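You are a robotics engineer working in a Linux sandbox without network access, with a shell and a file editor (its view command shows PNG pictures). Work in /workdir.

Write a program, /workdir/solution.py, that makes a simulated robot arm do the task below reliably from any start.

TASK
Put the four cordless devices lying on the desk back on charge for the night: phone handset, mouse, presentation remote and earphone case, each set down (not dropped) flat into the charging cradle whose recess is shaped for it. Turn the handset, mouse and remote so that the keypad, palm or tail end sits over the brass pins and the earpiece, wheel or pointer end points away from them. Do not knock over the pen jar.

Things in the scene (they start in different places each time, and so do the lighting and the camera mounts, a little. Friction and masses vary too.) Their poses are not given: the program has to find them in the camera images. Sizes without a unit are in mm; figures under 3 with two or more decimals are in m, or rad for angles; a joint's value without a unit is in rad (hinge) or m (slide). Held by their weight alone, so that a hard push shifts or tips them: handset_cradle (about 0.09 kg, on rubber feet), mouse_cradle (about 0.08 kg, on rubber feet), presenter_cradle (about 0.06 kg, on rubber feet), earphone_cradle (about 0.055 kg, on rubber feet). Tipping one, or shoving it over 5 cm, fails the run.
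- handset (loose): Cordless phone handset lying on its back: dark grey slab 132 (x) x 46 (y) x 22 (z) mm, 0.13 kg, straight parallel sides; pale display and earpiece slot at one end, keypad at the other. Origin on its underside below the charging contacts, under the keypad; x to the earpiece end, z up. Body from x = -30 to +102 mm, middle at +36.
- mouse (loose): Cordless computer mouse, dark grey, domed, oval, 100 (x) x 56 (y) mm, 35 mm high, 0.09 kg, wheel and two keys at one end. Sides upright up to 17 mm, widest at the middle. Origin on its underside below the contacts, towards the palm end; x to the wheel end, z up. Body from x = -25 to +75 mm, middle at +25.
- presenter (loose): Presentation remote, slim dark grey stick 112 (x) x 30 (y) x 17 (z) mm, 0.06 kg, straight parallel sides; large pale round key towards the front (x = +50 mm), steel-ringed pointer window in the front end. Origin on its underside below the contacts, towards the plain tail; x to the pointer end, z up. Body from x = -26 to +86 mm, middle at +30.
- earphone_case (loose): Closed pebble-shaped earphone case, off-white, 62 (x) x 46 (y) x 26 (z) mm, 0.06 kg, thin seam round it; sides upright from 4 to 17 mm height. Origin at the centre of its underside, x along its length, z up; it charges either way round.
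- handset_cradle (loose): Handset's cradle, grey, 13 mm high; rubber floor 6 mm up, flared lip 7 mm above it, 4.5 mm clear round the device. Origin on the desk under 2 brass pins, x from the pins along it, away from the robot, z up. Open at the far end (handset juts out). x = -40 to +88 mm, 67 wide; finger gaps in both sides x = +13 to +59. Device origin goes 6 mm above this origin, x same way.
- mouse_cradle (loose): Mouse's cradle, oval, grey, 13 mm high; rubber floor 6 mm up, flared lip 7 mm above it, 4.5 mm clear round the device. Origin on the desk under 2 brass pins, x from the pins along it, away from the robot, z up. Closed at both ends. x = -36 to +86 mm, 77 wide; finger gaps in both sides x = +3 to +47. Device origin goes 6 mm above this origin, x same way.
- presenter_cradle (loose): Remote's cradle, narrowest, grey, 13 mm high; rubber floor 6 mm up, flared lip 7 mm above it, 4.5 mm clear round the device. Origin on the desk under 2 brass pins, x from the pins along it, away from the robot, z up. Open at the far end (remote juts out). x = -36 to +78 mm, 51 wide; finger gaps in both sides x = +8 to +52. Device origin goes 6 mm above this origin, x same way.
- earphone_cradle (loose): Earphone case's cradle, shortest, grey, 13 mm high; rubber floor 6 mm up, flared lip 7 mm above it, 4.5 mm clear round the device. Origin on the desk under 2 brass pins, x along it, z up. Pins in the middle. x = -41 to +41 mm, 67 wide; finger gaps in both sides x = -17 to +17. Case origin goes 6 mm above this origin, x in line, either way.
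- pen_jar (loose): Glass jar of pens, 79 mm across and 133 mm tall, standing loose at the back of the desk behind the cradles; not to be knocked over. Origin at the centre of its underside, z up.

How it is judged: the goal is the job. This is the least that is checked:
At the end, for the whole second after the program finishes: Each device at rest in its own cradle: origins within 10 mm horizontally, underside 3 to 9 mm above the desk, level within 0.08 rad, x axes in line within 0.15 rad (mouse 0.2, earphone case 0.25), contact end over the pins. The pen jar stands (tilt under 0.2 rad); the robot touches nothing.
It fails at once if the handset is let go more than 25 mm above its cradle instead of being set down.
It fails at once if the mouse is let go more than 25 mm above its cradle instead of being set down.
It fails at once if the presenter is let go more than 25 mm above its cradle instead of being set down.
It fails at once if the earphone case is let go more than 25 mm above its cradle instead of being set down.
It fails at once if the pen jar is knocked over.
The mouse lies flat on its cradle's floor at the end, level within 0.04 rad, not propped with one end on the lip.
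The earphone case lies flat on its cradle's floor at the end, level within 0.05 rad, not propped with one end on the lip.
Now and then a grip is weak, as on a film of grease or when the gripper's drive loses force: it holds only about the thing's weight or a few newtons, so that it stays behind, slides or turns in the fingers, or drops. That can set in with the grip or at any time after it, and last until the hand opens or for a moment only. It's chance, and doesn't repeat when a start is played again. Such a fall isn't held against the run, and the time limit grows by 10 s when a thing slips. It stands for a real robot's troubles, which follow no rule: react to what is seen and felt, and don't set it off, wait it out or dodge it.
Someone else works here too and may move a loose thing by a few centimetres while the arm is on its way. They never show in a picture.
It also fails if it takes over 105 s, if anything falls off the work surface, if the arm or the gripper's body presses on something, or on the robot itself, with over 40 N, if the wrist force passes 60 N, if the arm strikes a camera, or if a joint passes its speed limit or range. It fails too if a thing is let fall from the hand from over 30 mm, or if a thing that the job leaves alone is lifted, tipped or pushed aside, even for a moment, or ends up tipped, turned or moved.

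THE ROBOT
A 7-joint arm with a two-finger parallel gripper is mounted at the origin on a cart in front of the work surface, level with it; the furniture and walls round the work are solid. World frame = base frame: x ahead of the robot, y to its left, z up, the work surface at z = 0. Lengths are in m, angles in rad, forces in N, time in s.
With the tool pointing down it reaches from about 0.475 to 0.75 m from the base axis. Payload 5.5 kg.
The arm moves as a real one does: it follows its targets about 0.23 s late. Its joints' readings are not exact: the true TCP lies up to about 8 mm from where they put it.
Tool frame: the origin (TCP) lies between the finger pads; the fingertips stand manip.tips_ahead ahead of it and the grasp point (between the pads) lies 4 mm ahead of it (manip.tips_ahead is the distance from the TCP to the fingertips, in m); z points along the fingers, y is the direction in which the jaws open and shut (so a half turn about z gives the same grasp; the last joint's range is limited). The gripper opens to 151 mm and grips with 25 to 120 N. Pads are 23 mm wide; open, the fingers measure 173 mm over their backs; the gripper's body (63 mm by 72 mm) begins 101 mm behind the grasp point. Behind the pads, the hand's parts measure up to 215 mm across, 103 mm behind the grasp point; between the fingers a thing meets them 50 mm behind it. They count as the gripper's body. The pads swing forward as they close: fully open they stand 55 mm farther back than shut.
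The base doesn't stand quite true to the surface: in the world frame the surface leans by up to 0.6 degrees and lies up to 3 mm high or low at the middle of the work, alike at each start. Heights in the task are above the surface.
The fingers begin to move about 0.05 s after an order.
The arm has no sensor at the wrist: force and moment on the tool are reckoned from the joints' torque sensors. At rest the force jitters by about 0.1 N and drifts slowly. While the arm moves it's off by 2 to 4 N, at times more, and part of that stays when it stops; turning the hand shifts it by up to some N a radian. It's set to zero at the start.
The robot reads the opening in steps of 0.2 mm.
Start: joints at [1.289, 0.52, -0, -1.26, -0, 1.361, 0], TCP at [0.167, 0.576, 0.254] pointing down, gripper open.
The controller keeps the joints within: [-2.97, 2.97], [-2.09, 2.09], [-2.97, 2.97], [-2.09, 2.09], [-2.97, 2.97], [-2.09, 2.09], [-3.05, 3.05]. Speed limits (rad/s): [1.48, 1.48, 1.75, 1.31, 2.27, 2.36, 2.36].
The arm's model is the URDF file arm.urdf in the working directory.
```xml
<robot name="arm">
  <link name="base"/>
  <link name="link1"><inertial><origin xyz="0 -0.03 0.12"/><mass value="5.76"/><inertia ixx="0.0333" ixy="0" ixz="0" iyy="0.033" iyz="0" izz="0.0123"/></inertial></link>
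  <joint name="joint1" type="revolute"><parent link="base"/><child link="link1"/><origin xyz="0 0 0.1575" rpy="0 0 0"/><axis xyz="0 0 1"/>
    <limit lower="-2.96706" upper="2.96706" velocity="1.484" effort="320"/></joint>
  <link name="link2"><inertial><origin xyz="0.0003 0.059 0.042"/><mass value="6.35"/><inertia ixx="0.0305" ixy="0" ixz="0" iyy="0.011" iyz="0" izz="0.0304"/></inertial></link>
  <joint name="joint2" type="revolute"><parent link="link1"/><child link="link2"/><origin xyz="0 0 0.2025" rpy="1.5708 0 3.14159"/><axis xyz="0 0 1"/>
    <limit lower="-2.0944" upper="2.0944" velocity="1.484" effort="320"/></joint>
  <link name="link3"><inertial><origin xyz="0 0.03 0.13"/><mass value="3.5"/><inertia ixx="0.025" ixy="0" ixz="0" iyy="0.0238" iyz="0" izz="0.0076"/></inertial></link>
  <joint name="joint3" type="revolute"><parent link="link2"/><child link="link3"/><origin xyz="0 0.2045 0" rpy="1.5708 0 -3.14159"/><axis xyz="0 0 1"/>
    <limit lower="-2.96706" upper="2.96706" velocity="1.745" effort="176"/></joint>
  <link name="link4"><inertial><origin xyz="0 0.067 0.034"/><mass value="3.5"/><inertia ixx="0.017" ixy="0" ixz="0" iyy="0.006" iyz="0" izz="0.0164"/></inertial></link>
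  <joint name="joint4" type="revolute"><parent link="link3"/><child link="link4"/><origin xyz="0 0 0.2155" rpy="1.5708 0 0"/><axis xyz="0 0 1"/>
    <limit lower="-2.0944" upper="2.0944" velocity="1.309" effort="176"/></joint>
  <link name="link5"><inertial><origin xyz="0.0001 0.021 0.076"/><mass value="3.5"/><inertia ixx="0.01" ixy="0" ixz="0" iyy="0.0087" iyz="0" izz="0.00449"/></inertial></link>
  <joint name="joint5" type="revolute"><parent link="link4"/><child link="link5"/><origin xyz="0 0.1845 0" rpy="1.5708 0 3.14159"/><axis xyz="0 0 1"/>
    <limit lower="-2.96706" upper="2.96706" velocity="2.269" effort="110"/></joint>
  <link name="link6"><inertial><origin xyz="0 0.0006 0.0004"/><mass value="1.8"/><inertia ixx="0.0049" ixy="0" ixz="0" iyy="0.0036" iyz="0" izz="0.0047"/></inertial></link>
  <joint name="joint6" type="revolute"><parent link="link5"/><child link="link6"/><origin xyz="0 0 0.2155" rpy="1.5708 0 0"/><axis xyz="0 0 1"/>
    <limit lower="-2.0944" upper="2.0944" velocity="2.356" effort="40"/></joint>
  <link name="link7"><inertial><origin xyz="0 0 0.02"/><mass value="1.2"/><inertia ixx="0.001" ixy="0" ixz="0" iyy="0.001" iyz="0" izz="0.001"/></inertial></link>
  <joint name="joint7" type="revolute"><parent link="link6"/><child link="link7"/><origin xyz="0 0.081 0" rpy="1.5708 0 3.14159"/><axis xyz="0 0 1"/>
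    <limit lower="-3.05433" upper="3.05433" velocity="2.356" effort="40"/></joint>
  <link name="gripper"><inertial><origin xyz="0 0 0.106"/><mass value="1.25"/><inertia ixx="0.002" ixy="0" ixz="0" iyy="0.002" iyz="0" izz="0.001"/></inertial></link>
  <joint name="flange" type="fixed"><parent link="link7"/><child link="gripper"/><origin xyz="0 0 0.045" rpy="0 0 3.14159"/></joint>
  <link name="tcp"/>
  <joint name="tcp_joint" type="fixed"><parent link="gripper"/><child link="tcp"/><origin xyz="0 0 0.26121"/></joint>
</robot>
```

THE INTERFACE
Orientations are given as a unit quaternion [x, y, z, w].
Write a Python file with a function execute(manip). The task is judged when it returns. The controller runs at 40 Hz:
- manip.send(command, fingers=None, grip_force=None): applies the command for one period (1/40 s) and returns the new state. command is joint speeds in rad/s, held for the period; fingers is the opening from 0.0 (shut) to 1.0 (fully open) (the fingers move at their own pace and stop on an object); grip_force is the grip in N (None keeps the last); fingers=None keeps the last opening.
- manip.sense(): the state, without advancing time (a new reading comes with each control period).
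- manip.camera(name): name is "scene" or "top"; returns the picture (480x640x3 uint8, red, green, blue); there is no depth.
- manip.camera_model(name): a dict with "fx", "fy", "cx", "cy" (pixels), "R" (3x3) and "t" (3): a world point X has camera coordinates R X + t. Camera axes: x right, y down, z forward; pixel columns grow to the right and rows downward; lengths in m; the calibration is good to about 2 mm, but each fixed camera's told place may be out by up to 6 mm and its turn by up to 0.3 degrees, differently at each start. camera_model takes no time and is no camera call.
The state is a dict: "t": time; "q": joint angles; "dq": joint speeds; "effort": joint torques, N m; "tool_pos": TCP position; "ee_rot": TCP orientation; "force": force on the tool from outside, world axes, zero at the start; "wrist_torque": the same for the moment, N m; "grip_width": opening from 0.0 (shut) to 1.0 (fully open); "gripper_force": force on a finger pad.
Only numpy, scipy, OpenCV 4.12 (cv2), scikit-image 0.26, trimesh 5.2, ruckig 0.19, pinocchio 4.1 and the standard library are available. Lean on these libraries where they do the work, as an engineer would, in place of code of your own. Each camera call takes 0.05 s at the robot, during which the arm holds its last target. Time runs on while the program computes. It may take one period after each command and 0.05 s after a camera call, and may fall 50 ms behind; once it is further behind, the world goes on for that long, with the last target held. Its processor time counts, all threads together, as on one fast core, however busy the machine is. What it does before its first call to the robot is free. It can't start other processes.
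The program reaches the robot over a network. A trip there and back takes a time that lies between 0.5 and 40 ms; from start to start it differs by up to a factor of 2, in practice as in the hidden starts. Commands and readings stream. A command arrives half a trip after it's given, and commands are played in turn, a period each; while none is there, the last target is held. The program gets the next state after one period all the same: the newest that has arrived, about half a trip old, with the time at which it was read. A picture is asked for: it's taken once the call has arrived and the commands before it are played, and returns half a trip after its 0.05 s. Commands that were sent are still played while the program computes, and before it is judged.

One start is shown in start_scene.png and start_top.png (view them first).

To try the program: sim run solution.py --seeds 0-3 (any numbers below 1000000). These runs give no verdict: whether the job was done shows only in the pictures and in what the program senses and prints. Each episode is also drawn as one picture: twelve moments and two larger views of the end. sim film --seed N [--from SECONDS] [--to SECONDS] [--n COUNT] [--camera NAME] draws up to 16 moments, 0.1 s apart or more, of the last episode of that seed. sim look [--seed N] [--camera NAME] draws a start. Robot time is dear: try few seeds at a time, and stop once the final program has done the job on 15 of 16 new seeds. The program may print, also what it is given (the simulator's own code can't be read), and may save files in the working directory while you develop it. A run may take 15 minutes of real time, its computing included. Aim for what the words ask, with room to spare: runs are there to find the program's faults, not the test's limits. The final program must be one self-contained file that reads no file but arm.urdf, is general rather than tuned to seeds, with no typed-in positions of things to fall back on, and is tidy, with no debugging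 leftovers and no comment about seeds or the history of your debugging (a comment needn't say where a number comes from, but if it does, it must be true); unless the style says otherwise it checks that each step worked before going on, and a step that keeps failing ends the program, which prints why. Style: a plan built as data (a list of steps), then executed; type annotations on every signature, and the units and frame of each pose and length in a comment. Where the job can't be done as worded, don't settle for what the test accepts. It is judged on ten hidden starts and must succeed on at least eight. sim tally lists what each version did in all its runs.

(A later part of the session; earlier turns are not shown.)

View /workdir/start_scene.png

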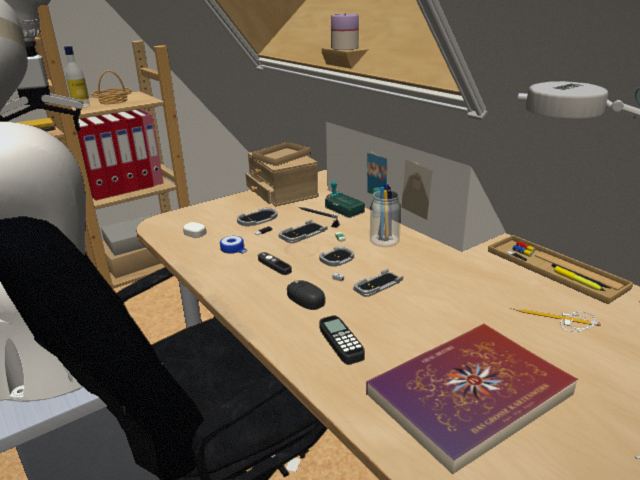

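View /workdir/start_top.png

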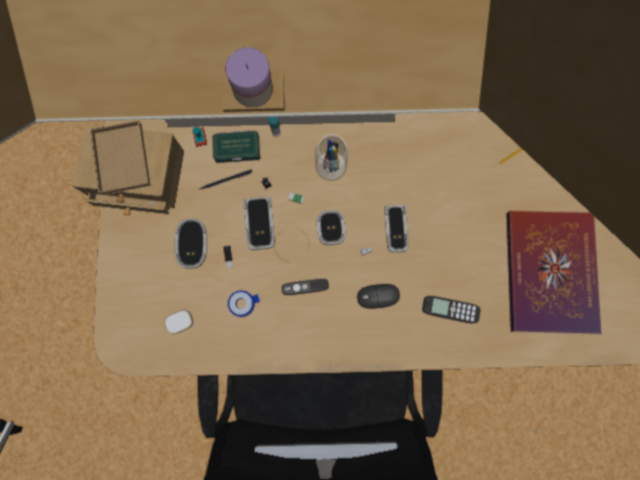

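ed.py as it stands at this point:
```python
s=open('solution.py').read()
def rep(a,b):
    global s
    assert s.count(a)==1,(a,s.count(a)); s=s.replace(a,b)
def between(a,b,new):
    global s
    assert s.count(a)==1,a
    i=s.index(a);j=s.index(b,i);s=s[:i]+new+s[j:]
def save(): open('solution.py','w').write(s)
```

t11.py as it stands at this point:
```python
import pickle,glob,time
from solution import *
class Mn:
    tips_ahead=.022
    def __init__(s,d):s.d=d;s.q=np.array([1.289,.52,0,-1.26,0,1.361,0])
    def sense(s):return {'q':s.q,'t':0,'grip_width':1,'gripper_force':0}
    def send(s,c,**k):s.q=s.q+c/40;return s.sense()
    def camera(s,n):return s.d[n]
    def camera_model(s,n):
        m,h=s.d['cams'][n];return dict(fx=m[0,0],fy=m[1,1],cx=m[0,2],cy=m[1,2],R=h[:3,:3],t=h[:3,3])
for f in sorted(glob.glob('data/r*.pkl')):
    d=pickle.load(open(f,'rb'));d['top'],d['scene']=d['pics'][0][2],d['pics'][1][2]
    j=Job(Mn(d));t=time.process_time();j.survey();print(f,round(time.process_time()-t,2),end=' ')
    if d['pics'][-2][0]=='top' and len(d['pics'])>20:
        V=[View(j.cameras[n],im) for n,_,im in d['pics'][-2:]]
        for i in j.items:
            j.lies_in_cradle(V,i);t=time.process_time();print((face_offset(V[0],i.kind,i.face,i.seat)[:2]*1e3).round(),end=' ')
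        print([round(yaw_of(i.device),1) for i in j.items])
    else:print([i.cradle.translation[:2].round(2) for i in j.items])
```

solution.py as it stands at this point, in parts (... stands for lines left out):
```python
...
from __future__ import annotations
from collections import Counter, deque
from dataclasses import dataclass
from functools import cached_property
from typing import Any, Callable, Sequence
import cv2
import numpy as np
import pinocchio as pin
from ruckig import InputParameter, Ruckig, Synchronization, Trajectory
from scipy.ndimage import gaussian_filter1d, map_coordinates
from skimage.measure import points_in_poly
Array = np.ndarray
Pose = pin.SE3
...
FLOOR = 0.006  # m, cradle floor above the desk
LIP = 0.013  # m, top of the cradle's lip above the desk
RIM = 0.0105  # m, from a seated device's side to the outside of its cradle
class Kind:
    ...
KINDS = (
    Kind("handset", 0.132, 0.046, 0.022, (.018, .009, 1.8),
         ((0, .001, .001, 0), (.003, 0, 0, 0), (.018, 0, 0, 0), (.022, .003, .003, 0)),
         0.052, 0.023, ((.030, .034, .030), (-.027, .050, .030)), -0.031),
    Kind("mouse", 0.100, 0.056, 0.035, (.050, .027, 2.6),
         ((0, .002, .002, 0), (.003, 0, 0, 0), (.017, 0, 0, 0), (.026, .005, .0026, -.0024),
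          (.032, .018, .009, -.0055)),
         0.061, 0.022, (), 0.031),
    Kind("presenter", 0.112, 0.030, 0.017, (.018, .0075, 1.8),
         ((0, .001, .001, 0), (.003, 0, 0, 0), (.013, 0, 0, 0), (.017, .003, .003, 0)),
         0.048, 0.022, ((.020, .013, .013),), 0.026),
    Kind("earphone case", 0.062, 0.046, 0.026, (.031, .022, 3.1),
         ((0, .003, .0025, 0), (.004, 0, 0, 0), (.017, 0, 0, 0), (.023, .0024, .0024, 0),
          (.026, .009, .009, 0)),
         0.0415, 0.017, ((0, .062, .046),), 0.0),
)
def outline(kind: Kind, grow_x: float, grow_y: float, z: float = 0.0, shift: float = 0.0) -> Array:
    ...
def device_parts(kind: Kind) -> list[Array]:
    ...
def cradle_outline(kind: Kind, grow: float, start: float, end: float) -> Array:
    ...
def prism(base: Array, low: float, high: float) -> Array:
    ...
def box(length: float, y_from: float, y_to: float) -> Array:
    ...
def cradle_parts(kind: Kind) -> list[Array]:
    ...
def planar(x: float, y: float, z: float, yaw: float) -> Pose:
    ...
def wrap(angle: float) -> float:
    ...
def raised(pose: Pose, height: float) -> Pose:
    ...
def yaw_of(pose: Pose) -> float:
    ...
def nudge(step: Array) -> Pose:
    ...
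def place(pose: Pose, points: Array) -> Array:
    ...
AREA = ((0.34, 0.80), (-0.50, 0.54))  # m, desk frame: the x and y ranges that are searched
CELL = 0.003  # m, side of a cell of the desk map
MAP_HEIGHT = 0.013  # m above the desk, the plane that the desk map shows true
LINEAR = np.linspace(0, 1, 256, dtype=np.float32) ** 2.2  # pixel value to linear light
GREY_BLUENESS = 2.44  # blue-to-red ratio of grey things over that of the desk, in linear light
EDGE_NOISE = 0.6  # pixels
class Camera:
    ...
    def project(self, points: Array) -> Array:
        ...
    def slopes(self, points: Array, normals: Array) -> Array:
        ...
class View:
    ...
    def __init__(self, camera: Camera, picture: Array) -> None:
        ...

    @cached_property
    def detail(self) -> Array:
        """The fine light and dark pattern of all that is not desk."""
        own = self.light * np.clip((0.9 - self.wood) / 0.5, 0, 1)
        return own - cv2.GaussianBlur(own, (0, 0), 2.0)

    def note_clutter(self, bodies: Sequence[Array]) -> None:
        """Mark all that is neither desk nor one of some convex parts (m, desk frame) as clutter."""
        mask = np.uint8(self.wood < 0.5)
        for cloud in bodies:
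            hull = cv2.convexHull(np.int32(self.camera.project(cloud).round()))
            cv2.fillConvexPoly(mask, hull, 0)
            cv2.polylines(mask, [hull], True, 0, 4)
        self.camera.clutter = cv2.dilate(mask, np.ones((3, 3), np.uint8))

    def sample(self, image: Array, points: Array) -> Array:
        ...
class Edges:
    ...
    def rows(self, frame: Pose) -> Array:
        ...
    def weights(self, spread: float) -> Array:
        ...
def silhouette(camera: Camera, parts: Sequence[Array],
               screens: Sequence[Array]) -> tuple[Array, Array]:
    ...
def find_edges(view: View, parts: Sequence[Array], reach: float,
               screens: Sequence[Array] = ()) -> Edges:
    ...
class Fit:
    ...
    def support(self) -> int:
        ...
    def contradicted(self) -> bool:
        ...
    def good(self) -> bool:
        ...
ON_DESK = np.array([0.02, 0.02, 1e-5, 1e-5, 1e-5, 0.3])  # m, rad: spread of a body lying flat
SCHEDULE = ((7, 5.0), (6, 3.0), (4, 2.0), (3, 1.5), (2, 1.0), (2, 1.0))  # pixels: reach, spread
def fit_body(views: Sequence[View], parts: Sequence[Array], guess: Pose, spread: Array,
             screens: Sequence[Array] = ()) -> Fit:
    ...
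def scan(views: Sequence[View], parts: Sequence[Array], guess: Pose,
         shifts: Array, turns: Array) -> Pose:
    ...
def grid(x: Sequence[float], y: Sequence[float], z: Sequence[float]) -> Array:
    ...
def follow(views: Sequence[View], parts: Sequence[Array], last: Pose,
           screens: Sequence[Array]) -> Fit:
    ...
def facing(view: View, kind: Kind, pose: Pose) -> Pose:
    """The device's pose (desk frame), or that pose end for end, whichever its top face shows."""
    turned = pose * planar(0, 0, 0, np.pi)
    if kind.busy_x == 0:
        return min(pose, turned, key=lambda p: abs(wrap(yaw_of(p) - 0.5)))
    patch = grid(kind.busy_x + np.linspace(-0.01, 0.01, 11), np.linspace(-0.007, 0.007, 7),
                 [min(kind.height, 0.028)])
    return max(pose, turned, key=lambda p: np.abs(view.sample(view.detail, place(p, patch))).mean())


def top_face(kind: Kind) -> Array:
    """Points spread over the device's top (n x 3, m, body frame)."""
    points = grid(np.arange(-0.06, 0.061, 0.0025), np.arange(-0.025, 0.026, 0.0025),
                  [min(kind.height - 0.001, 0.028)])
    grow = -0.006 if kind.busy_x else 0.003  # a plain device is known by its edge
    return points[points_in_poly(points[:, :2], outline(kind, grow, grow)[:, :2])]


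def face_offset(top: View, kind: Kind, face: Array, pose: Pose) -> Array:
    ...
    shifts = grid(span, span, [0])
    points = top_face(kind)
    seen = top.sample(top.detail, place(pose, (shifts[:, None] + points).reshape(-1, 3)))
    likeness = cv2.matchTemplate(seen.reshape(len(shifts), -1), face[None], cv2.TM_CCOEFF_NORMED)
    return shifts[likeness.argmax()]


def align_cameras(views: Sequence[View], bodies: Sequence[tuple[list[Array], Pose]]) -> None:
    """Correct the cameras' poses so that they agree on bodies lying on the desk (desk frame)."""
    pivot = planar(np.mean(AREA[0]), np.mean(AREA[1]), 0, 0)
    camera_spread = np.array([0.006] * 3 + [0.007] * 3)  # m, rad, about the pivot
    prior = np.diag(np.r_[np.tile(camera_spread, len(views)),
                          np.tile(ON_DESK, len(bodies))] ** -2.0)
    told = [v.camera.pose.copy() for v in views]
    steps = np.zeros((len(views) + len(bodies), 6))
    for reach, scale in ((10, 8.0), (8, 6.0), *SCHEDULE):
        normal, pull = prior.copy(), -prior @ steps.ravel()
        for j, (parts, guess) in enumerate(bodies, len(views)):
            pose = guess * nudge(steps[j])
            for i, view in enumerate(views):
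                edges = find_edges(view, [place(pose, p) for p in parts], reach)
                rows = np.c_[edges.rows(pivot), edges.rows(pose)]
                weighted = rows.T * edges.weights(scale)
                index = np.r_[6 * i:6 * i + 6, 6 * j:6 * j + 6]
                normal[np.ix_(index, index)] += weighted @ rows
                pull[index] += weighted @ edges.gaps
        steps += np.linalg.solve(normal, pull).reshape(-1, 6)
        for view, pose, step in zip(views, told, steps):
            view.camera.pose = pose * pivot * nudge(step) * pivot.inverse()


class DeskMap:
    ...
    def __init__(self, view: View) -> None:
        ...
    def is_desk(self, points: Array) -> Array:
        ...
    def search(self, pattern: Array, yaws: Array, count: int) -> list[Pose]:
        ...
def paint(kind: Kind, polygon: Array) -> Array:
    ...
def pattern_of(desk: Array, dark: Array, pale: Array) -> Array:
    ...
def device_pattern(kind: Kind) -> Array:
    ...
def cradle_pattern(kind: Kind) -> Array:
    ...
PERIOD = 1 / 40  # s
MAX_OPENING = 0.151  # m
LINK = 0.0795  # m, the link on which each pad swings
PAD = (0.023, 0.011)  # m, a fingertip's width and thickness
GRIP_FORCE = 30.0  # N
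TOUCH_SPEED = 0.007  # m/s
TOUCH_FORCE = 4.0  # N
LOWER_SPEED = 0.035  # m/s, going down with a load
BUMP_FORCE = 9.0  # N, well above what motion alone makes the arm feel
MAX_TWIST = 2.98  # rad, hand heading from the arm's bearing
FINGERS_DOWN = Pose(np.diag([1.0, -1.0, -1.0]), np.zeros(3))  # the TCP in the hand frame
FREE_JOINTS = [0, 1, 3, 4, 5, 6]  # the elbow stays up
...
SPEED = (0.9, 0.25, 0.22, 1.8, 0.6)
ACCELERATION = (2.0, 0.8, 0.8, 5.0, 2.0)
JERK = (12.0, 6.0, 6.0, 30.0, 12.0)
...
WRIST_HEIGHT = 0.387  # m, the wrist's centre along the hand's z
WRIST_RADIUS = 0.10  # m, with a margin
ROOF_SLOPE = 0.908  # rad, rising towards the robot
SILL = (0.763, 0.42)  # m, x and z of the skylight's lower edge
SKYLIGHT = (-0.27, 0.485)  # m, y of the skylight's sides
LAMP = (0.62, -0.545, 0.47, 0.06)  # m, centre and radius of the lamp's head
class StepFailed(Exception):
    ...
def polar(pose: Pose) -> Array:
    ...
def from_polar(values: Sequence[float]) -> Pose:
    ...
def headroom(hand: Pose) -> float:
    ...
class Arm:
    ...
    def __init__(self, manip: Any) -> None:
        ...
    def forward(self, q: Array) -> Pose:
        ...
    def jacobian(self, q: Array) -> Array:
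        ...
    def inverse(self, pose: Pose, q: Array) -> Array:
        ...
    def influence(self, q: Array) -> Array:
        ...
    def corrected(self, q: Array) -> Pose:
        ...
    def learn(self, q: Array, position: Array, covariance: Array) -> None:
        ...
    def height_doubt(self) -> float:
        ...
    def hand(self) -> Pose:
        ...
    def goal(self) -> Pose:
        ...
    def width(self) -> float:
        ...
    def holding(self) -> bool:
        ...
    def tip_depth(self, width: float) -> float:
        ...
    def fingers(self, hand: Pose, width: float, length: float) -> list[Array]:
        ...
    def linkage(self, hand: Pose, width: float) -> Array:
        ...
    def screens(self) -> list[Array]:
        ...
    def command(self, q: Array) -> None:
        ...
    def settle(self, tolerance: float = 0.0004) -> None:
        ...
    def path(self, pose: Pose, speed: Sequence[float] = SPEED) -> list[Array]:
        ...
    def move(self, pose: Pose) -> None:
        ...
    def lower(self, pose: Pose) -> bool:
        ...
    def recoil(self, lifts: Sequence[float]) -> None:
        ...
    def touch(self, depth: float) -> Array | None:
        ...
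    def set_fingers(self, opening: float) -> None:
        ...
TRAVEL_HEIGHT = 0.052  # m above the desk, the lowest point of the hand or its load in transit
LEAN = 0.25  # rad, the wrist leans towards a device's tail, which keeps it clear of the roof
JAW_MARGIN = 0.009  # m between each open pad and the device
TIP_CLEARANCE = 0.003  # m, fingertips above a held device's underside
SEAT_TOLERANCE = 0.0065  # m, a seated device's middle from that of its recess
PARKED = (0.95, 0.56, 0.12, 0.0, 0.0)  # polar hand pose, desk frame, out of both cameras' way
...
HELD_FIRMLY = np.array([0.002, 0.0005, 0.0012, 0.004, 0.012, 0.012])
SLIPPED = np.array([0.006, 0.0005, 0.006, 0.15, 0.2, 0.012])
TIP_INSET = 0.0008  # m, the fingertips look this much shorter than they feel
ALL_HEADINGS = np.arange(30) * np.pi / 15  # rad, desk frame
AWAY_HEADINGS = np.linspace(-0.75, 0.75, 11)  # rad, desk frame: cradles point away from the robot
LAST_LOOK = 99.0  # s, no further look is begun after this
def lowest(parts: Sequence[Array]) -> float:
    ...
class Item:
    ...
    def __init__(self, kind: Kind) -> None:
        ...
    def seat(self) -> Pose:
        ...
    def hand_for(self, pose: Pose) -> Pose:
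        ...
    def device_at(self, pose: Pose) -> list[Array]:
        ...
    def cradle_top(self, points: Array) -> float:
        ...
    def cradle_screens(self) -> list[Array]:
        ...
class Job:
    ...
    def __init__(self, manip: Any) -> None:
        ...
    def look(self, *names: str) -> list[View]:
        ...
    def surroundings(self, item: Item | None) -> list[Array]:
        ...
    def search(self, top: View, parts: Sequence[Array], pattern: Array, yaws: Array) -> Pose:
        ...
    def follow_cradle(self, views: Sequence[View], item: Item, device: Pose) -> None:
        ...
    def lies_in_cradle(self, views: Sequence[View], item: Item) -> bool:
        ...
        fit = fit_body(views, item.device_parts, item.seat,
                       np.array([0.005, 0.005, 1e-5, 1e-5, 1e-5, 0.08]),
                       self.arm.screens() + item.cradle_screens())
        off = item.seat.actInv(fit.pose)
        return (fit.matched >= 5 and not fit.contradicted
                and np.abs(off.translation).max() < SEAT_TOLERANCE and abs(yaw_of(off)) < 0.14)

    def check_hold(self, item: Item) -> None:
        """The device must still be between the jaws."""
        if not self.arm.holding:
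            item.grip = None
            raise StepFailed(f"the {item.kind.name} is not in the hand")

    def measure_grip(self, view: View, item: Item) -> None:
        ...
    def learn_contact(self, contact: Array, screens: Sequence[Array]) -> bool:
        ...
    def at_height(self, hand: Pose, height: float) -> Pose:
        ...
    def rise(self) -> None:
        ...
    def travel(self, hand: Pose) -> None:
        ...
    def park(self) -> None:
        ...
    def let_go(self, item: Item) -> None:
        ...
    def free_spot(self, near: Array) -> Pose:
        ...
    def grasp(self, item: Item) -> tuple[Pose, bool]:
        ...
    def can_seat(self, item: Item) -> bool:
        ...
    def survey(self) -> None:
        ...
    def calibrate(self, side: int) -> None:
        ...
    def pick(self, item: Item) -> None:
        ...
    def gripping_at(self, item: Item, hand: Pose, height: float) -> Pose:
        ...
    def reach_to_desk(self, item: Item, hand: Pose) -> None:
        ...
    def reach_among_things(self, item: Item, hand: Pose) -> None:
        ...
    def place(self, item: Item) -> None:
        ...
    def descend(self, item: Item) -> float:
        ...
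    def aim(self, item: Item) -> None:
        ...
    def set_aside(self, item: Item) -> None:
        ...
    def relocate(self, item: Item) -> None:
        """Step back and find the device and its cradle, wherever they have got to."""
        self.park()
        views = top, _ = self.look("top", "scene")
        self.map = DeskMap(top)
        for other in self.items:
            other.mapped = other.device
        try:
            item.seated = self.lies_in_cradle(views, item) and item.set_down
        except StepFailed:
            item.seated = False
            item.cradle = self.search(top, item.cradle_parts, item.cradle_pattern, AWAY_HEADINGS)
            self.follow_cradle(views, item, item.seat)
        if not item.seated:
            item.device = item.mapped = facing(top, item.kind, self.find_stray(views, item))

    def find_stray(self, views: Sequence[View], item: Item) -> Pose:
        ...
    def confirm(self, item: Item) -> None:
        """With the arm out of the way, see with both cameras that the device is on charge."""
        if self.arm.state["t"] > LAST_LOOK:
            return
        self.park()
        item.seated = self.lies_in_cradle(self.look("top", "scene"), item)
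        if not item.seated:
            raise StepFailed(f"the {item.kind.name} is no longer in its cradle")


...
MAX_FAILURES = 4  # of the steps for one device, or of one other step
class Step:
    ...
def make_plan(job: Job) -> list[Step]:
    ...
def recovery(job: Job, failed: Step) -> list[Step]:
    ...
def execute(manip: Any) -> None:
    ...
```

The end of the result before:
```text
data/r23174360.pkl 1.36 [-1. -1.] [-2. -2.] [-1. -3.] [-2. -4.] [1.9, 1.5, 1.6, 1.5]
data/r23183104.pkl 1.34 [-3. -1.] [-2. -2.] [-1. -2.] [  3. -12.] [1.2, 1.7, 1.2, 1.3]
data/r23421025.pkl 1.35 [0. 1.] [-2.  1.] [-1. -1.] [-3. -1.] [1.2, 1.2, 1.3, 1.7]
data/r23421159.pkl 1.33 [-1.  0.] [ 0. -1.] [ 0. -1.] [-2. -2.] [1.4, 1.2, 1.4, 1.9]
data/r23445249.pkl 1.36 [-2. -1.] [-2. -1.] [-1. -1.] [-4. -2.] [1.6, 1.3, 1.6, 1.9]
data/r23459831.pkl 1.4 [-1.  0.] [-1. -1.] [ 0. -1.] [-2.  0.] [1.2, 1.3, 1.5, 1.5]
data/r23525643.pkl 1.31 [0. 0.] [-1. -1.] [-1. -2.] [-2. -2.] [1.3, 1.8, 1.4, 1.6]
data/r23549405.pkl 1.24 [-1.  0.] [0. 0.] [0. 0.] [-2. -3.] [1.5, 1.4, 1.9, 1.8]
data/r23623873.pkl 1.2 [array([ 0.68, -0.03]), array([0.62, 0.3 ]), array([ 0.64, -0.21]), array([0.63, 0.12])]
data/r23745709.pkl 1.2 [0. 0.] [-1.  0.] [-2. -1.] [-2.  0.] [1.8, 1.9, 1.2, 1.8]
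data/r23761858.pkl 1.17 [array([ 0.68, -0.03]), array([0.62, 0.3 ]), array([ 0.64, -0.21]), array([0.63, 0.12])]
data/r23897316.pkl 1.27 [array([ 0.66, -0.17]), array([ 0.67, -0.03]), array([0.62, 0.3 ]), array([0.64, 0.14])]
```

```bash
cd /workdir; export OMP_NUM_THREADS=1; python3 - <<'E'
from ed import *
between("    grow = -0.006","def align_cameras",'''    return points[points_in_poly(points[:, :2], outline(kind, -0.005, -0.005)[:, :2])]


def face_offset(top: View, kind: Kind, face: Array, pose: Pose) -> Array:
    """Shift (m, body frame) from a pose (desk frame) to where the device's top face shows: where
    it looks most like `face` or, for a plain white device, where it is brightest."""
    span = np.linspace(-0.012, 0.012, 25)
    shifts = grid(span, span, [0])
    points = place(pose, (shifts[:, None] + top_face(kind)).reshape(-1, 3))
    if kind.busy_x == 0:
        return shifts[top.sample(top.light, points).reshape(len(shifts), -1).sum(axis=1).argmax()]
    return shifts[(top.sample(top.detail, points).reshape(len(shifts), -1) @ face).argmax()]


''')
between('''        """The fine light and dark''',"    def note_clutter",'''        """The picture's fine pattern of light and dark."""
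        return self.light - cv2.GaussianBlur(self.light, (0, 0), 1.5)

''')
rep("-0.005, -0.005)[:, :2])]","-inset, -inset)[:, :2])]")
rep("    return points[points_in_poly","    inset = 0.009 if kind.busy_x else 0.003\n    return points[points_in_poly")
rep("    return shifts[(top.sample(top.detail, points).reshape(len(shifts), -1) @ face).argmax()]","    seen = top.sample(top.detail, points).reshape(len(shifts), -1)\n    return shifts[cv2.matchTemplate(seen, face[None], cv2.TM_CCOEFF_NORMED).argmax()]")
save()
E
python3 t11.py
```

```text
data/r23174360.pkl 1.22 [-1. -1.] [-2. -2.] [-1. -3.] [-2. -5.] [1.9, 1.5, 1.6, 1.5]
data/r23183104.pkl 1.26 [-3. -1.] [-2. -2.] [-1. -2.] [-4. -3.] [1.2, 1.7, 1.2, 1.3]
data/r23421025.pkl 1.37 [0. 1.] [-2.  0.] [-1. -1.] [-2.  0.] [1.2, 1.2, 1.3, 1.7]
data/r23421159.pkl 1.4 [-1.  0.] [ 0. -2.] [ 0. -1.] [-2. -2.] [1.4, 1.2, 1.4, 1.9]
data/r23445249.pkl 1.39 [-2.  0.] [-2. -1.] [-1. -1.] [-3. -3.] [1.6, 1.3, 1.6, 1.9]
data/r23459831.pkl 1.43 [-1.  0.] [ 0. -2.] [0. 0.] [-3. -1.] [1.2, 1.3, 1.5, 1.5]
data/r23525643.pkl 1.39 [0. 0.] [-1. -1.] [-1. -2.] [-2. -2.] [1.3, 1.8, 1.4, 1.6]
data/r23549405.pkl 1.38 [-1.  0.] [ 0. -1.] [0. 0.] [-1. -2.] [1.5, 1.4, 1.9, 1.8]
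data/r23623873.pkl 1.44 [array([ 0.68, -0.03]), array([0.62, 0.3 ]), array([ 0.64, -0.21]), array([0.63, 0.12])]
data/r23745709.pkl 1.4 [0. 0.] [0. 0.] [-2. -1.] [-1. -1.] [1.8, 1.9, 1.2, 1.8]
data/r23761858.pkl 1.4 [array([ 0.68, -0.03]), array([0.62, 0.3 ]), array([ 0.64, -0.21]), array([0.63, 0.12])]
data/r23897316.pkl 1.32 [array([ 0.66, -0.17]), array([ 0.67, -0.03]), array([0.62, 0.3 ]), array([0.64, 0.14])]
```

```bash
cd /workdir; export OMP_NUM_THREADS=1; python3 - <<'E'
from ed import *
rep("[min(kind.height - 0.001, 0.028)])\n    inset","[0.8 * kind.height])\n    inset")
rep("                 [min(kind.height, 0.028)])","                 [0.8 * kind.height])")
rep("    def check_hold(",'''    def on_charge(self, top: View, scene: View, item: Item) -> bool:
        """Whether the device was set down in its cradle and both cameras still show it there."""
        if not (self.lies_in_cradle((top, scene), item) and item.set_down):
            return False
        return bool(np.abs(face_offset(top, item.kind, item.face, item.seat)).max() < SEAT_TOLERANCE)

    def check_hold(''')
rep("self.lies_in_cradle(views, item) and item.set_down","self.on_charge(*views, item)")
rep('self.lies_in_cradle(self.look("top", "scene"), item)','self.on_charge(*self.look("top", "scene"), item)')
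save()
E
python3 t11.py | head -8; sed -n '/^# -* arm/,$p' solution.py; awk 'length>100' solution.py
```

```text
data/r23174360.pkl 1.29 [ 0. -2.] [-2. -2.] [-2. -2.] [-2. -4.] [1.9, 1.5, 1.6, 1.5]
data/r23183104.pkl 1.35 [-2. -1.] [-2. -2.] [ 0. -2.] [-3. -2.] [1.2, 1.7, 1.2, 1.3]
data/r23421025.pkl 1.34 [1. 0.] [-2.  0.] [-1.  0.] [-1.  0.] [1.2, 1.2, 1.3, 1.7]
data/r23421159.pkl 1.33 [-1.  0.] [ 0. -2.] [1. 0.] [-1. -2.] [1.4, 1.2, 1.4, 1.9]
data/r23445249.pkl 1.34 [-1.  0.] [-2. -1.] [-1. -1.] [-3. -2.] [1.6, 1.3, 1.6, 1.9]
data/r23459831.pkl 1.31 [0. 1.] [ 0. -2.] [0. 0.] [-2. -1.] [1.2, 1.3, 1.5, 1.5]
data/r23525643.pkl 1.34 [ 2. -1.] [-1. -1.] [-1. -2.] [-1. -2.] [1.3, 1.8, 1.4, 1.6]
data/r23549405.pkl 1.32 [-1.  1.] [ 0. -1.] [0. 0.] [-1. -1.] [1.5, 1.4, 1.9, 1.8]
# ------------------------------------------------------------------ arm

PERIOD = 1 / 40  # s
MAX_OPENING = 0.151  # m
LINK = 0.0795  # m, the link on which each pad swings
PAD = (0.023, 0.011)  # m, a fingertip's width and thickness
GRIP_FORCE = 30.0  # N
TOUCH_SPEED = 0.007  # m/s
TOUCH_FORCE = 4.0  # N
LOWER_SPEED = 0.035  # m/s, going down with a load
BUMP_FORCE = 9.0  # N, well above what motion alone makes the arm feel
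MAX_TWIST = 2.98  # rad, hand heading from the arm's bearing
FINGERS_DOWN = Pose(np.diag([1.0, -1.0, -1.0]), np.zeros(3))  # the TCP in the hand frame
FREE_JOINTS = [0, 1, 3, 4, 5, 6]  # the elbow stays up
# Limits on bearing (rad), radius (m), height (m), twist (rad) and pitch (rad), per s, s^2, s^3.
SPEED = (0.9, 0.25, 0.22, 1.8, 0.6)
ACCELERATION = (2.0, 0.8, 0.8, 5.0, 2.0)
JERK = (12.0, 6.0, 6.0, 30.0, 12.0)

# The room's fixed parts that the wrist must keep out of (base frame).
WRIST_HEIGHT = 0.387  # m, the wrist's centre along the hand's z
WRIST_RADIUS = 0.10  # m, with a margin
ROOF_SLOPE = 0.908  # rad, rising towards the robot
SILL = (0.763, 0.42)  # m, x and z of the skylight's lower edge
SKYLIGHT = (-0.27, 0.485)  # m, y of the skylight's sides
LAMP = (0.62, -0.545, 0.47, 0.06)  # m, centre and radius of the lamp's head


class StepFailed(Exception):
    """A step's check did not pass."""


def polar(pose: Pose) -> Array:
    """Bearing, radius, height, twist and pitch (rad, m) of a hand pose about the base axis."""
    x, y, z = pose.translation
    _, pitch, yaw = pin.rpy.matrixToRpy(pose.rotation)
    bearing = np.arctan2(y, x)
    twist = np.clip(wrap(yaw - bearing), -MAX_TWIST, MAX_TWIST)
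    return np.array([bearing, np.hypot(x, y), z, twist, pitch])


def from_polar(values: Sequence[float]) -> Pose:
    """The inverse of `polar` (m, rad, the same frame)."""
    bearing, radius, z, twist, pitch = values
    return Pose(pin.rpy.rpyToMatrix(0, pitch, bearing + twist),
                np.array([radius * np.cos(bearing), radius * np.sin(bearing), z]))


def headroom(hand: Pose) -> float:
    """Room (m) between the wrist and the roof or the lamp, for a hand pose (m, base frame)."""
    wrist = hand.act(np.array([0, 0, WRIST_HEIGHT]))
    x, y, z = wrist - [SILL[0], 0, SILL[1]]
    below = -x * np.sin(ROOF_SLOPE) - z * np.cos(ROOF_SLOPE)
    up_slope = -x * np.cos(ROOF_SLOPE) + z * np.sin(ROOF_SLOPE)
    within = min(up_slope, y - SKYLIGHT[0], SKYLIGHT[1] - y)
    roof = np.hypot(max(below, 0), max(within, 0))
    return min(roof, np.linalg.norm(wrist - LAMP[:3]) - LAMP[3]) - WRIST_RADIUS


class Arm:
    """Moves the hand in the desk frame, learning how that differs from the base frame."""

    def __init__(self, manip: Any) -> None:
        self.manip = manip
        self.model = pin.buildModelFromUrdf("arm.urdf")
        self.data = self.model.createData()
        self.tcp = self.model.getFrameId("tcp")
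        self.state = manip.sense()
        self.target = np.array(self.state["q"])  # rad, the joint target that the commands add up to
        self.opening = MAX_OPENING  # m, as ordered
        self.pad_forces = deque([0.0], maxlen=3)  # N, the latest readings
        # Errors: joint zeros (rad), shift (m), turn (rad) and scale of the desk frame.
        self.errors = np.zeros(14)
        self.doubt = np.diag(np.array([0.005] * 7 + [0.006] * 3 + [0.007] * 3 + [0.005]) ** 2)

    def forward(self, q: Array) -> Pose:
        """The hand's pose (m, base frame) for joint angles (rad)."""
        pin.framesForwardKinematics(self.model, self.data, q)
        return self.data.oMf[self.tcp] * FINGERS_DOWN

    def jacobian(self, q: Array) -> Array:
        return pin.computeFrameJacobian(self.model, self.data, q, self.tcp, pin.LOCAL_WORLD_ALIGNED)

    def inverse(self, pose: Pose, q: Array) -> Array:
        """Joint angles (rad) near q for a hand pose (m, base frame)."""
        q = q.copy()
        for _ in range(40):
            now = self.forward(q)
            error = np.r_[pose.translation - now.translation,
                          pin.log3(pose.rotation @ now.rotation.T)]
            if np.linalg.norm(error) < 1e-5:
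                return q
            step = np.linalg.solve(self.jacobian(q)[:, FREE_JOINTS], error)
            q[FREE_JOINTS] += step / max(1.0, 2 * np.abs(step).max())
        raise StepFailed("the pose is out of reach")

    def influence(self, q: Array) -> Array:
        """How each error moves the hand (3 x 14, m in the desk frame) at joint angles q (rad)."""
        arm = self.forward(q).translation - [np.mean(AREA[0]), np.mean(AREA[1]), 0]
        return np.c_[self.jacobian(q)[:3], np.eye(3), -pin.skew(arm), arm]

    def corrected(self, q: Array) -> Pose:
        """The hand's pose (m, desk frame) for joint angles (rad)."""
        pose = self.forward(q)
        return Pose(pose.rotation, pose.translation + self.influence(q) @ self.errors)

    def learn(self, q: Array, position: Array, covariance: Array) -> None:
        """Kalman update: at q (rad) the hand was seen at a position (m, desk frame)."""
        rows = self.influence(q)
        gain = self.doubt @ rows.T @ np.linalg.inv(rows @ self.doubt @ rows.T + covariance)
        self.errors = self.errors + gain @ (position - self.corrected(q).translation)
        self.doubt = self.doubt - gain @ rows @ self.doubt

    def height_doubt(self) -> float:
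        """Standard deviation of the hand's height (m, desk frame) where it is now."""
        row = self.influence(self.target)[2]
        return float(np.sqrt(row @ self.doubt @ row))

    @property
    def hand(self) -> Pose:
        """The hand as last read (m, desk frame)."""
        return self.corrected(np.array(self.state["q"]))

    @property
    def goal(self) -> Pose:
        """The hand as last ordered (m, desk frame)."""
        return self.corrected(self.target)

    @property
    def width(self) -> float:
        """The opening as last read (m)."""
        return self.state["grip_width"] * MAX_OPENING

    @property
    def holding(self) -> bool:
        """Whether something keeps the jaws from closing as far as ordered."""
        return self.width > self.opening + 0.002 and max(self.pad_forces) > 0.02

    def tip_depth(self, width: float) -> float:
        """How far the fingertips stand below the hand's origin (m) at an opening (m)."""
        return self.manip.tips_ahead - LINK + float(np.sqrt(LINK ** 2 - (width / 2) ** 2))

    def fingers(self, hand: Pose, width: float, length: float) -> list[Array]:
        """The last `length` (m) of both fingers (m, the hand pose's parent frame)."""
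        tip = -self.tip_depth(width)
        return [place(hand, prism(box(PAD[0], side * width / 2, side * (width / 2 + PAD[1])),
                                  tip, tip + length)) for side in (-1, 1)]

    def linkage(self, hand: Pose, width: float) -> Array:
        """A box round the hand above its fingertips (m, the hand pose's parent frame)."""
        half = width / 2 + 0.022
        return place(hand, prism(box(0.06, -half, half), 0.045 - self.tip_depth(width), 0.2))

    def screens(self) -> list[Array]:
        """The hand as convex parts that may hide things (m, desk frame)."""
        return [*self.fingers(self.hand, self.width, 0.05), self.linkage(self.hand, self.width)]

    def command(self, q: Array) -> None:
        """Step the joint target to q (rad) in one period."""
        self.state = self.manip.send((q - self.target) / PERIOD, grip_force=GRIP_FORCE,
                                     fingers=self.opening / MAX_OPENING)
        self.target = q
        self.pad_forces.append(self.state["gripper_force"])

    def settle(self, tolerance: float = 0.0004) -> None:
        """Wait until the hand is within `tolerance` (m) of its target."""
        for _ in range(60):
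            self.command(self.target)
            if np.linalg.norm(self.hand.translation - self.goal.translation) < tolerance:
                return
        raise StepFailed("the arm does not reach its target")

    def path(self, pose: Pose, speed: Sequence[float] = SPEED) -> list[Array]:
        """Joint targets (rad), one a period, that take the hand to a pose (m, desk frame)."""
        start, end = polar(self.forward(self.target)), polar(pose)
        q = self.target + [end[0] - start[0], 0, 0, 0, 0, 0, start[3] - end[3]]
        offset = self.influence(self.inverse(from_polar(end), q)) @ self.errors
        request = InputParameter(5)
        request.current_position = start
        request.target_position = polar(Pose(pose.rotation, pose.translation - offset))
        request.max_velocity, request.max_acceleration, request.max_jerk = speed, ACCELERATION, JERK
        request.synchronization = Synchronization.Phase
        trajectory = Trajectory(5)
        Ruckig(5).calculate(request, trajectory)
        for pace in (1.0, 0.7, 0.4):
            path = [self.target]
            count = int(trajectory.duration / pace / PERIOD) + 1
            for t in np.linspace(0, trajectory.duration, count + 1)[1:]:
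                path.append(self.inverse(from_polar(trajectory.at_time(t)[0]), path[-1]))
            if np.any(np.abs(path) > self.model.upperPositionLimit - 0.02):
                break
            if min(headroom(self.forward(q)) for q in path) < min(0, headroom(from_polar(start))) - 0.008:
                raise StepFailed("the wrist would strike the roof or the lamp")
            if np.all(np.abs(np.diff(path, axis=0)) < 0.85 * PERIOD * self.model.velocityLimit):
                return path[1:]
        raise StepFailed("the move would pass a joint's limits")

    def move(self, pose: Pose) -> None:
        """Move the hand's target to a pose (m, desk frame)."""
        for q in self.path(pose):
            self.command(q)

    def lower(self, pose: Pose) -> bool:
        """Take a load down to a pose (m, desk frame); false if a bump or its loss cut that short."""
        resting = self.state["force"][2]
        path = self.path(pose, (*SPEED[:2], LOWER_SPEED, *SPEED[3:]))
        for q in path + path[-1:] * 8:
            self.command(q)
            if self.state["force"][2] - resting > BUMP_FORCE or not self.holding:
                self.recoil((0.0, 0.005, 0.008, 0.008, 0.004))
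                return False
        return True

    def recoil(self, lifts: Sequence[float]) -> None:
        """Stop the lagging arm pressing on: aim at these heights (m) above where it is, in turn."""
        here = self.forward(np.array(self.state["q"]))
        for lift in lifts:
            step = self.inverse(raised(here, lift), self.target) - self.target
            excess = np.max(np.abs(step) / (0.8 * PERIOD * self.model.velocityLimit))
            self.command(self.target + step / max(1.0, excess))

    def touch(self, depth: float) -> Array | None:
        """Creep down by at most `depth` (m); the joint angles (rad) at contact, if there is one."""
        self.settle(0.001)
        resting = self.state["force"][2]
        start = self.forward(self.target)
        drops = np.arange(0, depth, TOUCH_SPEED * PERIOD)
        for drop in np.r_[drops, np.full(12, depth)]:
            self.command(self.inverse(raised(start, -drop), self.target))
            if self.state["force"][2] - resting > TOUCH_FORCE:
                contact = np.array(self.state["q"])
                self.recoil((0.001, 0.002, 0.001, 0.0002))
                return contact
        return None

    def set_fingers(self, opening: float) -> None:
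        """Order an opening (m) and wait until the fingers stand still."""
        self.opening = opening
        widths = []
        while len(widths) < 8 or (np.ptp(widths[-4:]) > 0.0003 and len(widths) < 100):
            self.command(self.target)
            widths.append(self.width)


# ------------------------------------------------------------------ the job

TRAVEL_HEIGHT = 0.052  # m above the desk, the lowest point of the hand or its load in transit
LEAN = 0.25  # rad, the wrist leans towards a device's tail, which keeps it clear of the roof
JAW_MARGIN = 0.009  # m between each open pad and the device
TIP_CLEARANCE = 0.003  # m, fingertips above a held device's underside
SEAT_TOLERANCE = 0.0065  # m, a seated device's middle from that of its recess
PARKED = (0.95, 0.56, 0.12, 0.0, 0.0)  # polar hand pose, desk frame, out of both cameras' way
# Spread of a held device's pose about where it last was (m, rad, body frame).
HELD_FIRMLY = np.array([0.002, 0.0005, 0.0012, 0.004, 0.012, 0.012])
SLIPPED = np.array([0.006, 0.0005, 0.006, 0.15, 0.2, 0.012])
TIP_INSET = 0.0008  # m, the fingertips look this much shorter than they feel
ALL_HEADINGS = np.arange(30) * np.pi / 15  # rad, desk frame
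AWAY_HEADINGS = np.linspace(-0.75, 0.75, 11)  # rad, desk frame: cradles point away from the robot
LAST_LOOK = 99.0  # s, no further look is begun after this


def lowest(parts: Sequence[Array]) -> float:
    """Height (m, desk frame) of the lowest point of some parts."""
    return float(min(p[:, 2].min() for p in parts))


class Item:
    """A device, its cradle and what is known of them."""

    def __init__(self, kind: Kind) -> None:
        self.kind = kind
        self.device_parts, self.cradle_parts = device_parts(kind), cradle_parts(kind)
        self.device_pattern, self.cradle_pattern = device_pattern(kind), cradle_pattern(kind)
        self.device = Pose.Identity()  # m, desk frame, where it last lay
        self.cradle = Pose.Identity()  # m, desk frame
        self.mapped = Pose.Identity()  # m, desk frame, the device when the desk map was made
        self.home = Pose.Identity()  # m, desk frame, a free place to put the device down
        self.face = np.zeros(0)  # the pattern on its top face
        self.grip: Pose | None = None  # m, hand frame, the device while it is held
        self.set_down = False  # it was last let go standing on its cradle's floor
        self.seated = False  # and it has been seen there since

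    @property
    def seat(self) -> Pose:
        """The device's pose when on charge (m, desk frame)."""
        return raised(self.cradle, FLOOR)

    def hand_for(self, pose: Pose) -> Pose:
        """The hand pose that holds the device at a pose, except for any roll (m, desk frame)."""
        _, pitch, yaw = pin.rpy.matrixToRpy((pose * self.grip.inverse()).rotation)
        rotation = pin.rpy.rpyToMatrix(0, np.clip(pitch, -0.7, 0.5), yaw)
< truncated lines 300-473 >
...ng in (0.0, 0.008, -0.008, 0.016, -0.016):
            if abs(along) > kind.length / 6:
                continue
            landing = place(level, grid(along + np.linspace(-0.016, 0.016, 9),
                                        np.r_[across, -across], [0]))
            own = np.abs(place(item.mapped.inverse(), landing)[:, :2]) < [
                kind.length / 2 + 0.008, kind.width / 2 + 0.008]
            bare = bool(np.all(self.map.is_desk(landing) | own.all(axis=1)))
            for lean in (LEAN, 0.18, 0.1, 0.0, -0.15, -0.3):
                hand = (level * nudge(np.array([along + 0.008 * lean, 0, 0, 0, -lean, 0]))
                        * planar(0, 0, arm.tip_depth(kind.width), 0))
                if headroom(raised(hand, TRAVEL_HEIGHT)) > 0 and headroom(hand) > 0:
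                    options.append((hand, bare))
                    break
        if not options:
            raise StepFailed(f"the {kind.name} lies where the arm cannot go")
        return max(options, key=lambda option: option[1])

    def can_seat(self, item: Item) -> bool:
        """Whether the present grip lets the device down into its cradle."""
        hand = item.hand_for(item.seat)
        tips = place(item.cradle.inverse(), np.vstack(self.arm.fingers(hand, self.arm.width, 0.005)))
        low = tips[tips[:, 2] < LIP + 0.001]
        return bool(np.all(np.abs(low[:, 0]) < item.kind.gap) and np.all(low[:, 2] > FLOOR - 0.001)
                    and abs(polar(hand)[4] + LEAN) < 0.35
                    and headroom(raised(hand, TRAVEL_HEIGHT)) > 0)

    # -- actions

    def survey(self) -> None:
        """Find every device and cradle, and make the cameras agree."""
        views = top, self.first_scene = self.look("top", "scene")
        self.map = DeskMap(top)
        for item in self.items:
            item.device = self.search(top, item.device_parts, item.device_pattern, ALL_HEADINGS)
            item.cradle = self.search(top, item.cradle_parts, item.cradle_pattern, AWAY_HEADINGS)
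        align_cameras(views, [body for i in self.items for body in
                              ((i.device_parts, i.device), (i.cradle_parts, i.cradle))])
        self.map = DeskMap(top)
        for item in self.items:
            device = fit_body(views, item.device_parts, item.device, ON_DESK)
            cradle = fit_body(views, item.cradle_parts, item.cradle, ON_DESK)
            if not (device.good and cradle.good):
                raise StepFailed(f"the cameras disagree on the {item.kind.name} or its cradle")
            item.device = item.mapped = item.home = facing(top, item.kind, device.pose)
            item.cradle = cradle.pose
            item.face = top.sample(top.detail, place(item.device, top_face(item.kind)))
        for view in views:
            view.note_clutter(self.surroundings(None))

    def calibrate(self, side: int) -> None:
        """Touch the desk by the leftmost (side 1) or rightmost (-1) cradle, watching the fingers."""
        arm = self.arm
        outermost = max((i.cradle.translation for i in self.items), key=lambda p: side * p[1])
        spot = self.free_spot(outermost - [0, side * 0.05, 0])
        arm.opening = 0.0
        self.rise()
        arm.move(raised(spot, TRAVEL_HEIGHT + 0.035))
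        view, = self.look("scene")
        span = np.linspace(-0.018, 0.018, 7)
        covered = view.sample(self.first_scene.wood - view.wood, place(planar(*spot.translation, 0),
                                                                       grid(span, span, [0])))
        if covered.max() > 0.4:
            self.map.shares[np.linalg.norm(self.map.cells - spot.translation, axis=2) < 0.03] = 0
            raise StepFailed("something lies where the desk was to be touched")
        margin = min(0.014, 0.002 + 2 * arm.height_doubt())
        arm.move(self.at_height(spot, margin))
        contact = arm.touch(2 * margin + 0.004)
        if contact is None:
            raise StepFailed("the fingers did not find the desk")
        if not self.learn_contact(contact, ()):
            raise StepFailed("the camera did not find the fingertips")

    def pick(self, item: Item) -> None:
        """Grasp the device and lift it to the travel height."""
        if item.seated or item.grip is not None:
            return
        arm, kind = self.arm, item.kind
        arm.opening = kind.width + 2 * JAW_MARGIN
        flat = item.device.translation[2] < 0.001
        self.travel(self.grasp(item)[0])
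        for _ in range(3):
            last = item.device
            fit = follow(self.look("scene"), item.device_parts, last,
                         arm.screens() + self.surroundings(item))
            if fit.contradicted or (flat and not fit.good):
                raise StepFailed(f"lost sight of the {kind.name}")
            if flat:
                item.device = fit.pose
            hand, bare = self.grasp(item)
            if np.linalg.norm(item.device.translation - last.translation) < 0.003:
                break
            self.travel(hand)
        if flat and bare:
            item.home = item.device
            self.reach_to_desk(item, hand)
        else:
            self.reach_among_things(item, hand)
        arm.set_fingers(kind.width - 0.015)
        item.set_down = False
        self.check_hold(item)
        if arm.width > kind.width + 0.002:
            raise StepFailed(f"the jaws did not close squarely on the {kind.name}")
        grip = arm.hand.actInv(item.device)
        # The jaws centre the device between them and square it up.
        item.grip = Pose(pin.rpy.rpyToMatrix(0, pin.rpy.matrixToRpy(grip.rotation)[1], 0),
                         grip.translation * [1, 0, 1])
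        self.rise()
        self.measure_grip(self.look("scene")[0], item)

    def gripping_at(self, item: Item, hand: Pose, height: float) -> Pose:
        """A hand pose (desk frame) moved so that its tips, shut on the device, are at a height (m)."""
        return raised(hand, height - lowest(self.arm.fingers(hand, item.kind.width, 0.01)))

    def reach_to_desk(self, item: Item, hand: Pose) -> None:
        """Lower the open fingers to the desk beside the device, then back up to grasp it."""
        arm = self.arm
        margin = min(0.01, 0.0015 + 2 * arm.height_doubt())
        arm.move(self.at_height(hand, margin))
        contact = arm.touch(2 * margin + 0.002)
        if contact is None:
            raise StepFailed("the fingers did not find the desk")
        self.learn_contact(contact, item.device_at(item.device))
        arm.move(self.gripping_at(item, hand, TIP_CLEARANCE))
        arm.settle(0.002)

    def reach_among_things(self, item: Item, hand: Pose) -> None:
        """Creep down round a device that lies against or on something, stopping at any contact."""
        arm, underside = self.arm, item.device.translation[2]
        across = item.kind.width / 2 + np.linspace(0, JAW_MARGIN + PAD[1], 6)
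        swept = place(hand, grid(np.linspace(-0.014, 0.014, 8), np.r_[across, -across],
                                 [-arm.tip_depth(item.kind.width)]))
        height = max(underside + TIP_CLEARANCE, *(i.cradle_top(swept) + 0.002 for i in self.items))
        goal = self.gripping_at(item, hand, height)
        start = self.at_height(hand, max(0.03, underside + 0.02))
        arm.move(start)
        if arm.touch(start.translation[2] - goal.translation[2]) is not None:
            arm.move(raised(arm.goal, 0.001 + arm.tip_depth(item.kind.width) - arm.tip_depth(arm.width)))
            arm.settle()

    def place(self, item: Item) -> None:
        """Set the held device down in its cradle and see that it lies there."""
        if item.seated:
            return
        arm, name = self.arm, item.kind.name
        if not self.can_seat(item):
            raise StepFailed(f"the {name} is held askew")
        self.travel(item.hand_for(item.seat))
        height = self.descend(item)
        if height > FLOOR + 0.003:
            self.rise()
            height = self.descend(item)
        if height > LIP:
            raise StepFailed(f"the {name} does not go down into its cradle")
        self.let_go(item)
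        item.set_down = True
        item.seated = self.lies_in_cradle(self.look("scene"), item)
        if not item.seated:
            raise StepFailed(f"the {name} does not lie right in its cradle")

    def descend(self, item: Item) -> float:
        """Lower the held device into its cradle; the height (m, desk frame) at which its underside
        met something gently, or infinity."""
        arm = self.arm
        for height in (LIP + 0.004, LIP + 0.002):
            self.aim(item)
            if not arm.lower(self.at_height(item.hand_for(item.seat), height)):
                return np.inf
        contact = arm.touch(LIP - FLOOR + 0.012)
        self.check_hold(item)
        if contact is None:
            return np.inf
        return lowest(item.device_at(arm.corrected(contact) * item.grip))

    def aim(self, item: Item) -> None:
        """Above the cradle, measure it and the held device in the same picture."""
        views = self.look("scene")
        self.measure_grip(views[0], item)
        self.follow_cradle(views, item, self.arm.hand * item.grip)
        if not self.can_seat(item):
            raise StepFailed(f"the {item.kind.name} is held askew")

    def set_aside(self, item: Item) -> None:
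        """Put a held device back on the desk, to be picked up afresh."""
        arm = self.arm
        if item.grip is None or not arm.holding:
            item.grip = None
            arm.set_fingers(max(arm.width, item.kind.width) + JAW_MARGIN)
            return
        hand = item.hand_for(item.home)
        self.travel(hand)
        arm.lower(self.at_height(hand, 0.012))
        if arm.holding and arm.touch(0.04) is None:
            raise StepFailed(f"the {item.kind.name} did not reach the desk")
        self.let_go(item)

    def relocate(self, item: Item) -> None:
        """Step back and find the device and its cradle, wherever they have got to."""
        self.park()
        views = top, _ = self.look("top", "scene")
        self.map = DeskMap(top)
        for other in self.items:
            other.mapped = other.device
        try:
            item.seated = self.on_charge(*views, item)
        except StepFailed:
            item.seated = False
            item.cradle = self.search(top, item.cradle_parts, item.cradle_pattern, AWAY_HEADINGS)
            self.follow_cradle(views, item, item.seat)
        if not item.seated:
            item.device = item.mapped = facing(top, item.kind, self.find_stray(views, item))

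    def find_stray(self, views: Sequence[View], item: Item) -> Pose:
        """The pose (m, desk frame) of a device that may lie on the desk or, tilted, on a cradle."""
        parts = item.device_parts
        screens = self.surroundings(item)
        span = np.linspace(-0.03, 0.03, 16)
        on_cradle = scan(views, parts, raised(item.seat, 0.004), grid(span, span, [0]),
                         grid([0], [0], np.linspace(-0.6, 0.6, 9)))
        spots = self.map.search(item.device_pattern, ALL_HEADINGS, 3)
        tilted = np.array([0.01, 0.01, 0.004, 0.2, 0.1, 0.2])  # m, rad
        propped = [fit_body(views, parts, guess, tilted, screens)
                   for guess in (item.seat, on_cradle, *(raised(spot, 0.006) for spot in spots))]
        fits = [fit_body(views, parts, spot, ON_DESK, screens) for spot in spots]
        fits += [fit for fit in propped if fit.pose.translation[2] > 0.003]
        best = max(fits, key=lambda f: f.support)
        if not best.good:
            raise StepFailed(f"cannot tell where the {item.kind.name} lies")
        return best.pose

    def confirm(self, item: Item) -> None:
        """With the arm out of the way, see with both cameras that the device is on charge."""
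        if self.arm.state["t"] > LAST_LOOK:
            return
        self.park()
        item.seated = self.on_charge(*self.look("top", "scene"), item)
        if not item.seated:
            raise StepFailed(f"the {item.kind.name} is no longer in its cradle")


# ------------------------------------------------------------------ the plan

MAX_FAILURES = 4  # of the steps for one device, or of one other step


@dataclass(frozen=True)
class Step:
    action: Callable[..., None]
    arguments: tuple[Any, ...] = ()


def make_plan(job: Job) -> list[Step]:
    plan = [Step(job.survey), Step(job.calibrate, (1,)), Step(job.calibrate, (-1,))]
    for item in job.items:
        plan += [Step(job.pick, (item,)), Step(job.place, (item,))]
    return plan + [Step(job.confirm, (item,)) for item in job.items]


def recovery(job: Job, failed: Step) -> list[Step]:
    """The steps that make up for a failed one."""
    if not (failed.arguments and isinstance(failed.arguments[0], Item)):
        return [failed]
    return [Step(action, failed.arguments)
            for action in (job.set_aside, job.relocate, job.pick, job.place)]


def execute(manip: Any) -> None:
    job = Job(manip)
    plan = make_plan(job)
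    failures: Counter[tuple[Any, ...]] = Counter()
    while plan:
        step = plan.pop(0)
        try:
            step.action(*step.arguments)
        except StepFailed as reason:
            print(f"{job.arm.state['t']:.1f} s: {step.action.__name__} failed: {reason}")
            failures[step.arguments] += 1
            if failures[step.arguments] >= MAX_FAILURES:
                print(f"Giving up: {reason}.")
                return
            while plan and plan[0].arguments == step.arguments:
                plan.pop(0)
            plan = recovery(job, step) + plan
    print(f"{job.arm.state['t']:.1f} s: all four devices are on charge.")
    guess = scan(views, parts, last, grid(span, span, [0]), grid([0], [0], np.linspace(-.6, .6, 11)))
            if min(headroom(self.forward(q)) for q in path) < min(0, headroom(from_polar(start))) - 0.008:
        """Take a load down to a pose (m, desk frame); false if a bump or its loss cut that short."""
                other.cradle_screens() + (other.device_at(other.device) if other is not item else [])]
        return bool(np.abs(face_offset(top, item.kind, item.face, item.seat)).max() < SEAT_TOLERANCE)
            covariance[:2, :2] = np.linalg.inv(fit.information[:2, :2] + np.eye(2)) + 0.0005 ** 2 * np.eye(2)
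        """A hand pose (desk frame) moved so that its lowest point, or its load's, is at a height."""
        """A hand pose (m, desk frame) round the device, and whether its fingers land on bare desk."""
        tips = place(item.cradle.inverse(), np.vstack(self.arm.fingers(hand, self.arm.width, 0.005)))
        """Touch the desk by the leftmost (side 1) or rightmost (-1) cradle, watching the fingers."""
        """A hand pose (desk frame) moved so that its tips, shut on the device, are at a height (m)."""
            arm.move(raised(arm.goal, 0.001 + arm.tip_depth(item.kind.width) - arm.tip_depth(arm.width)))
```

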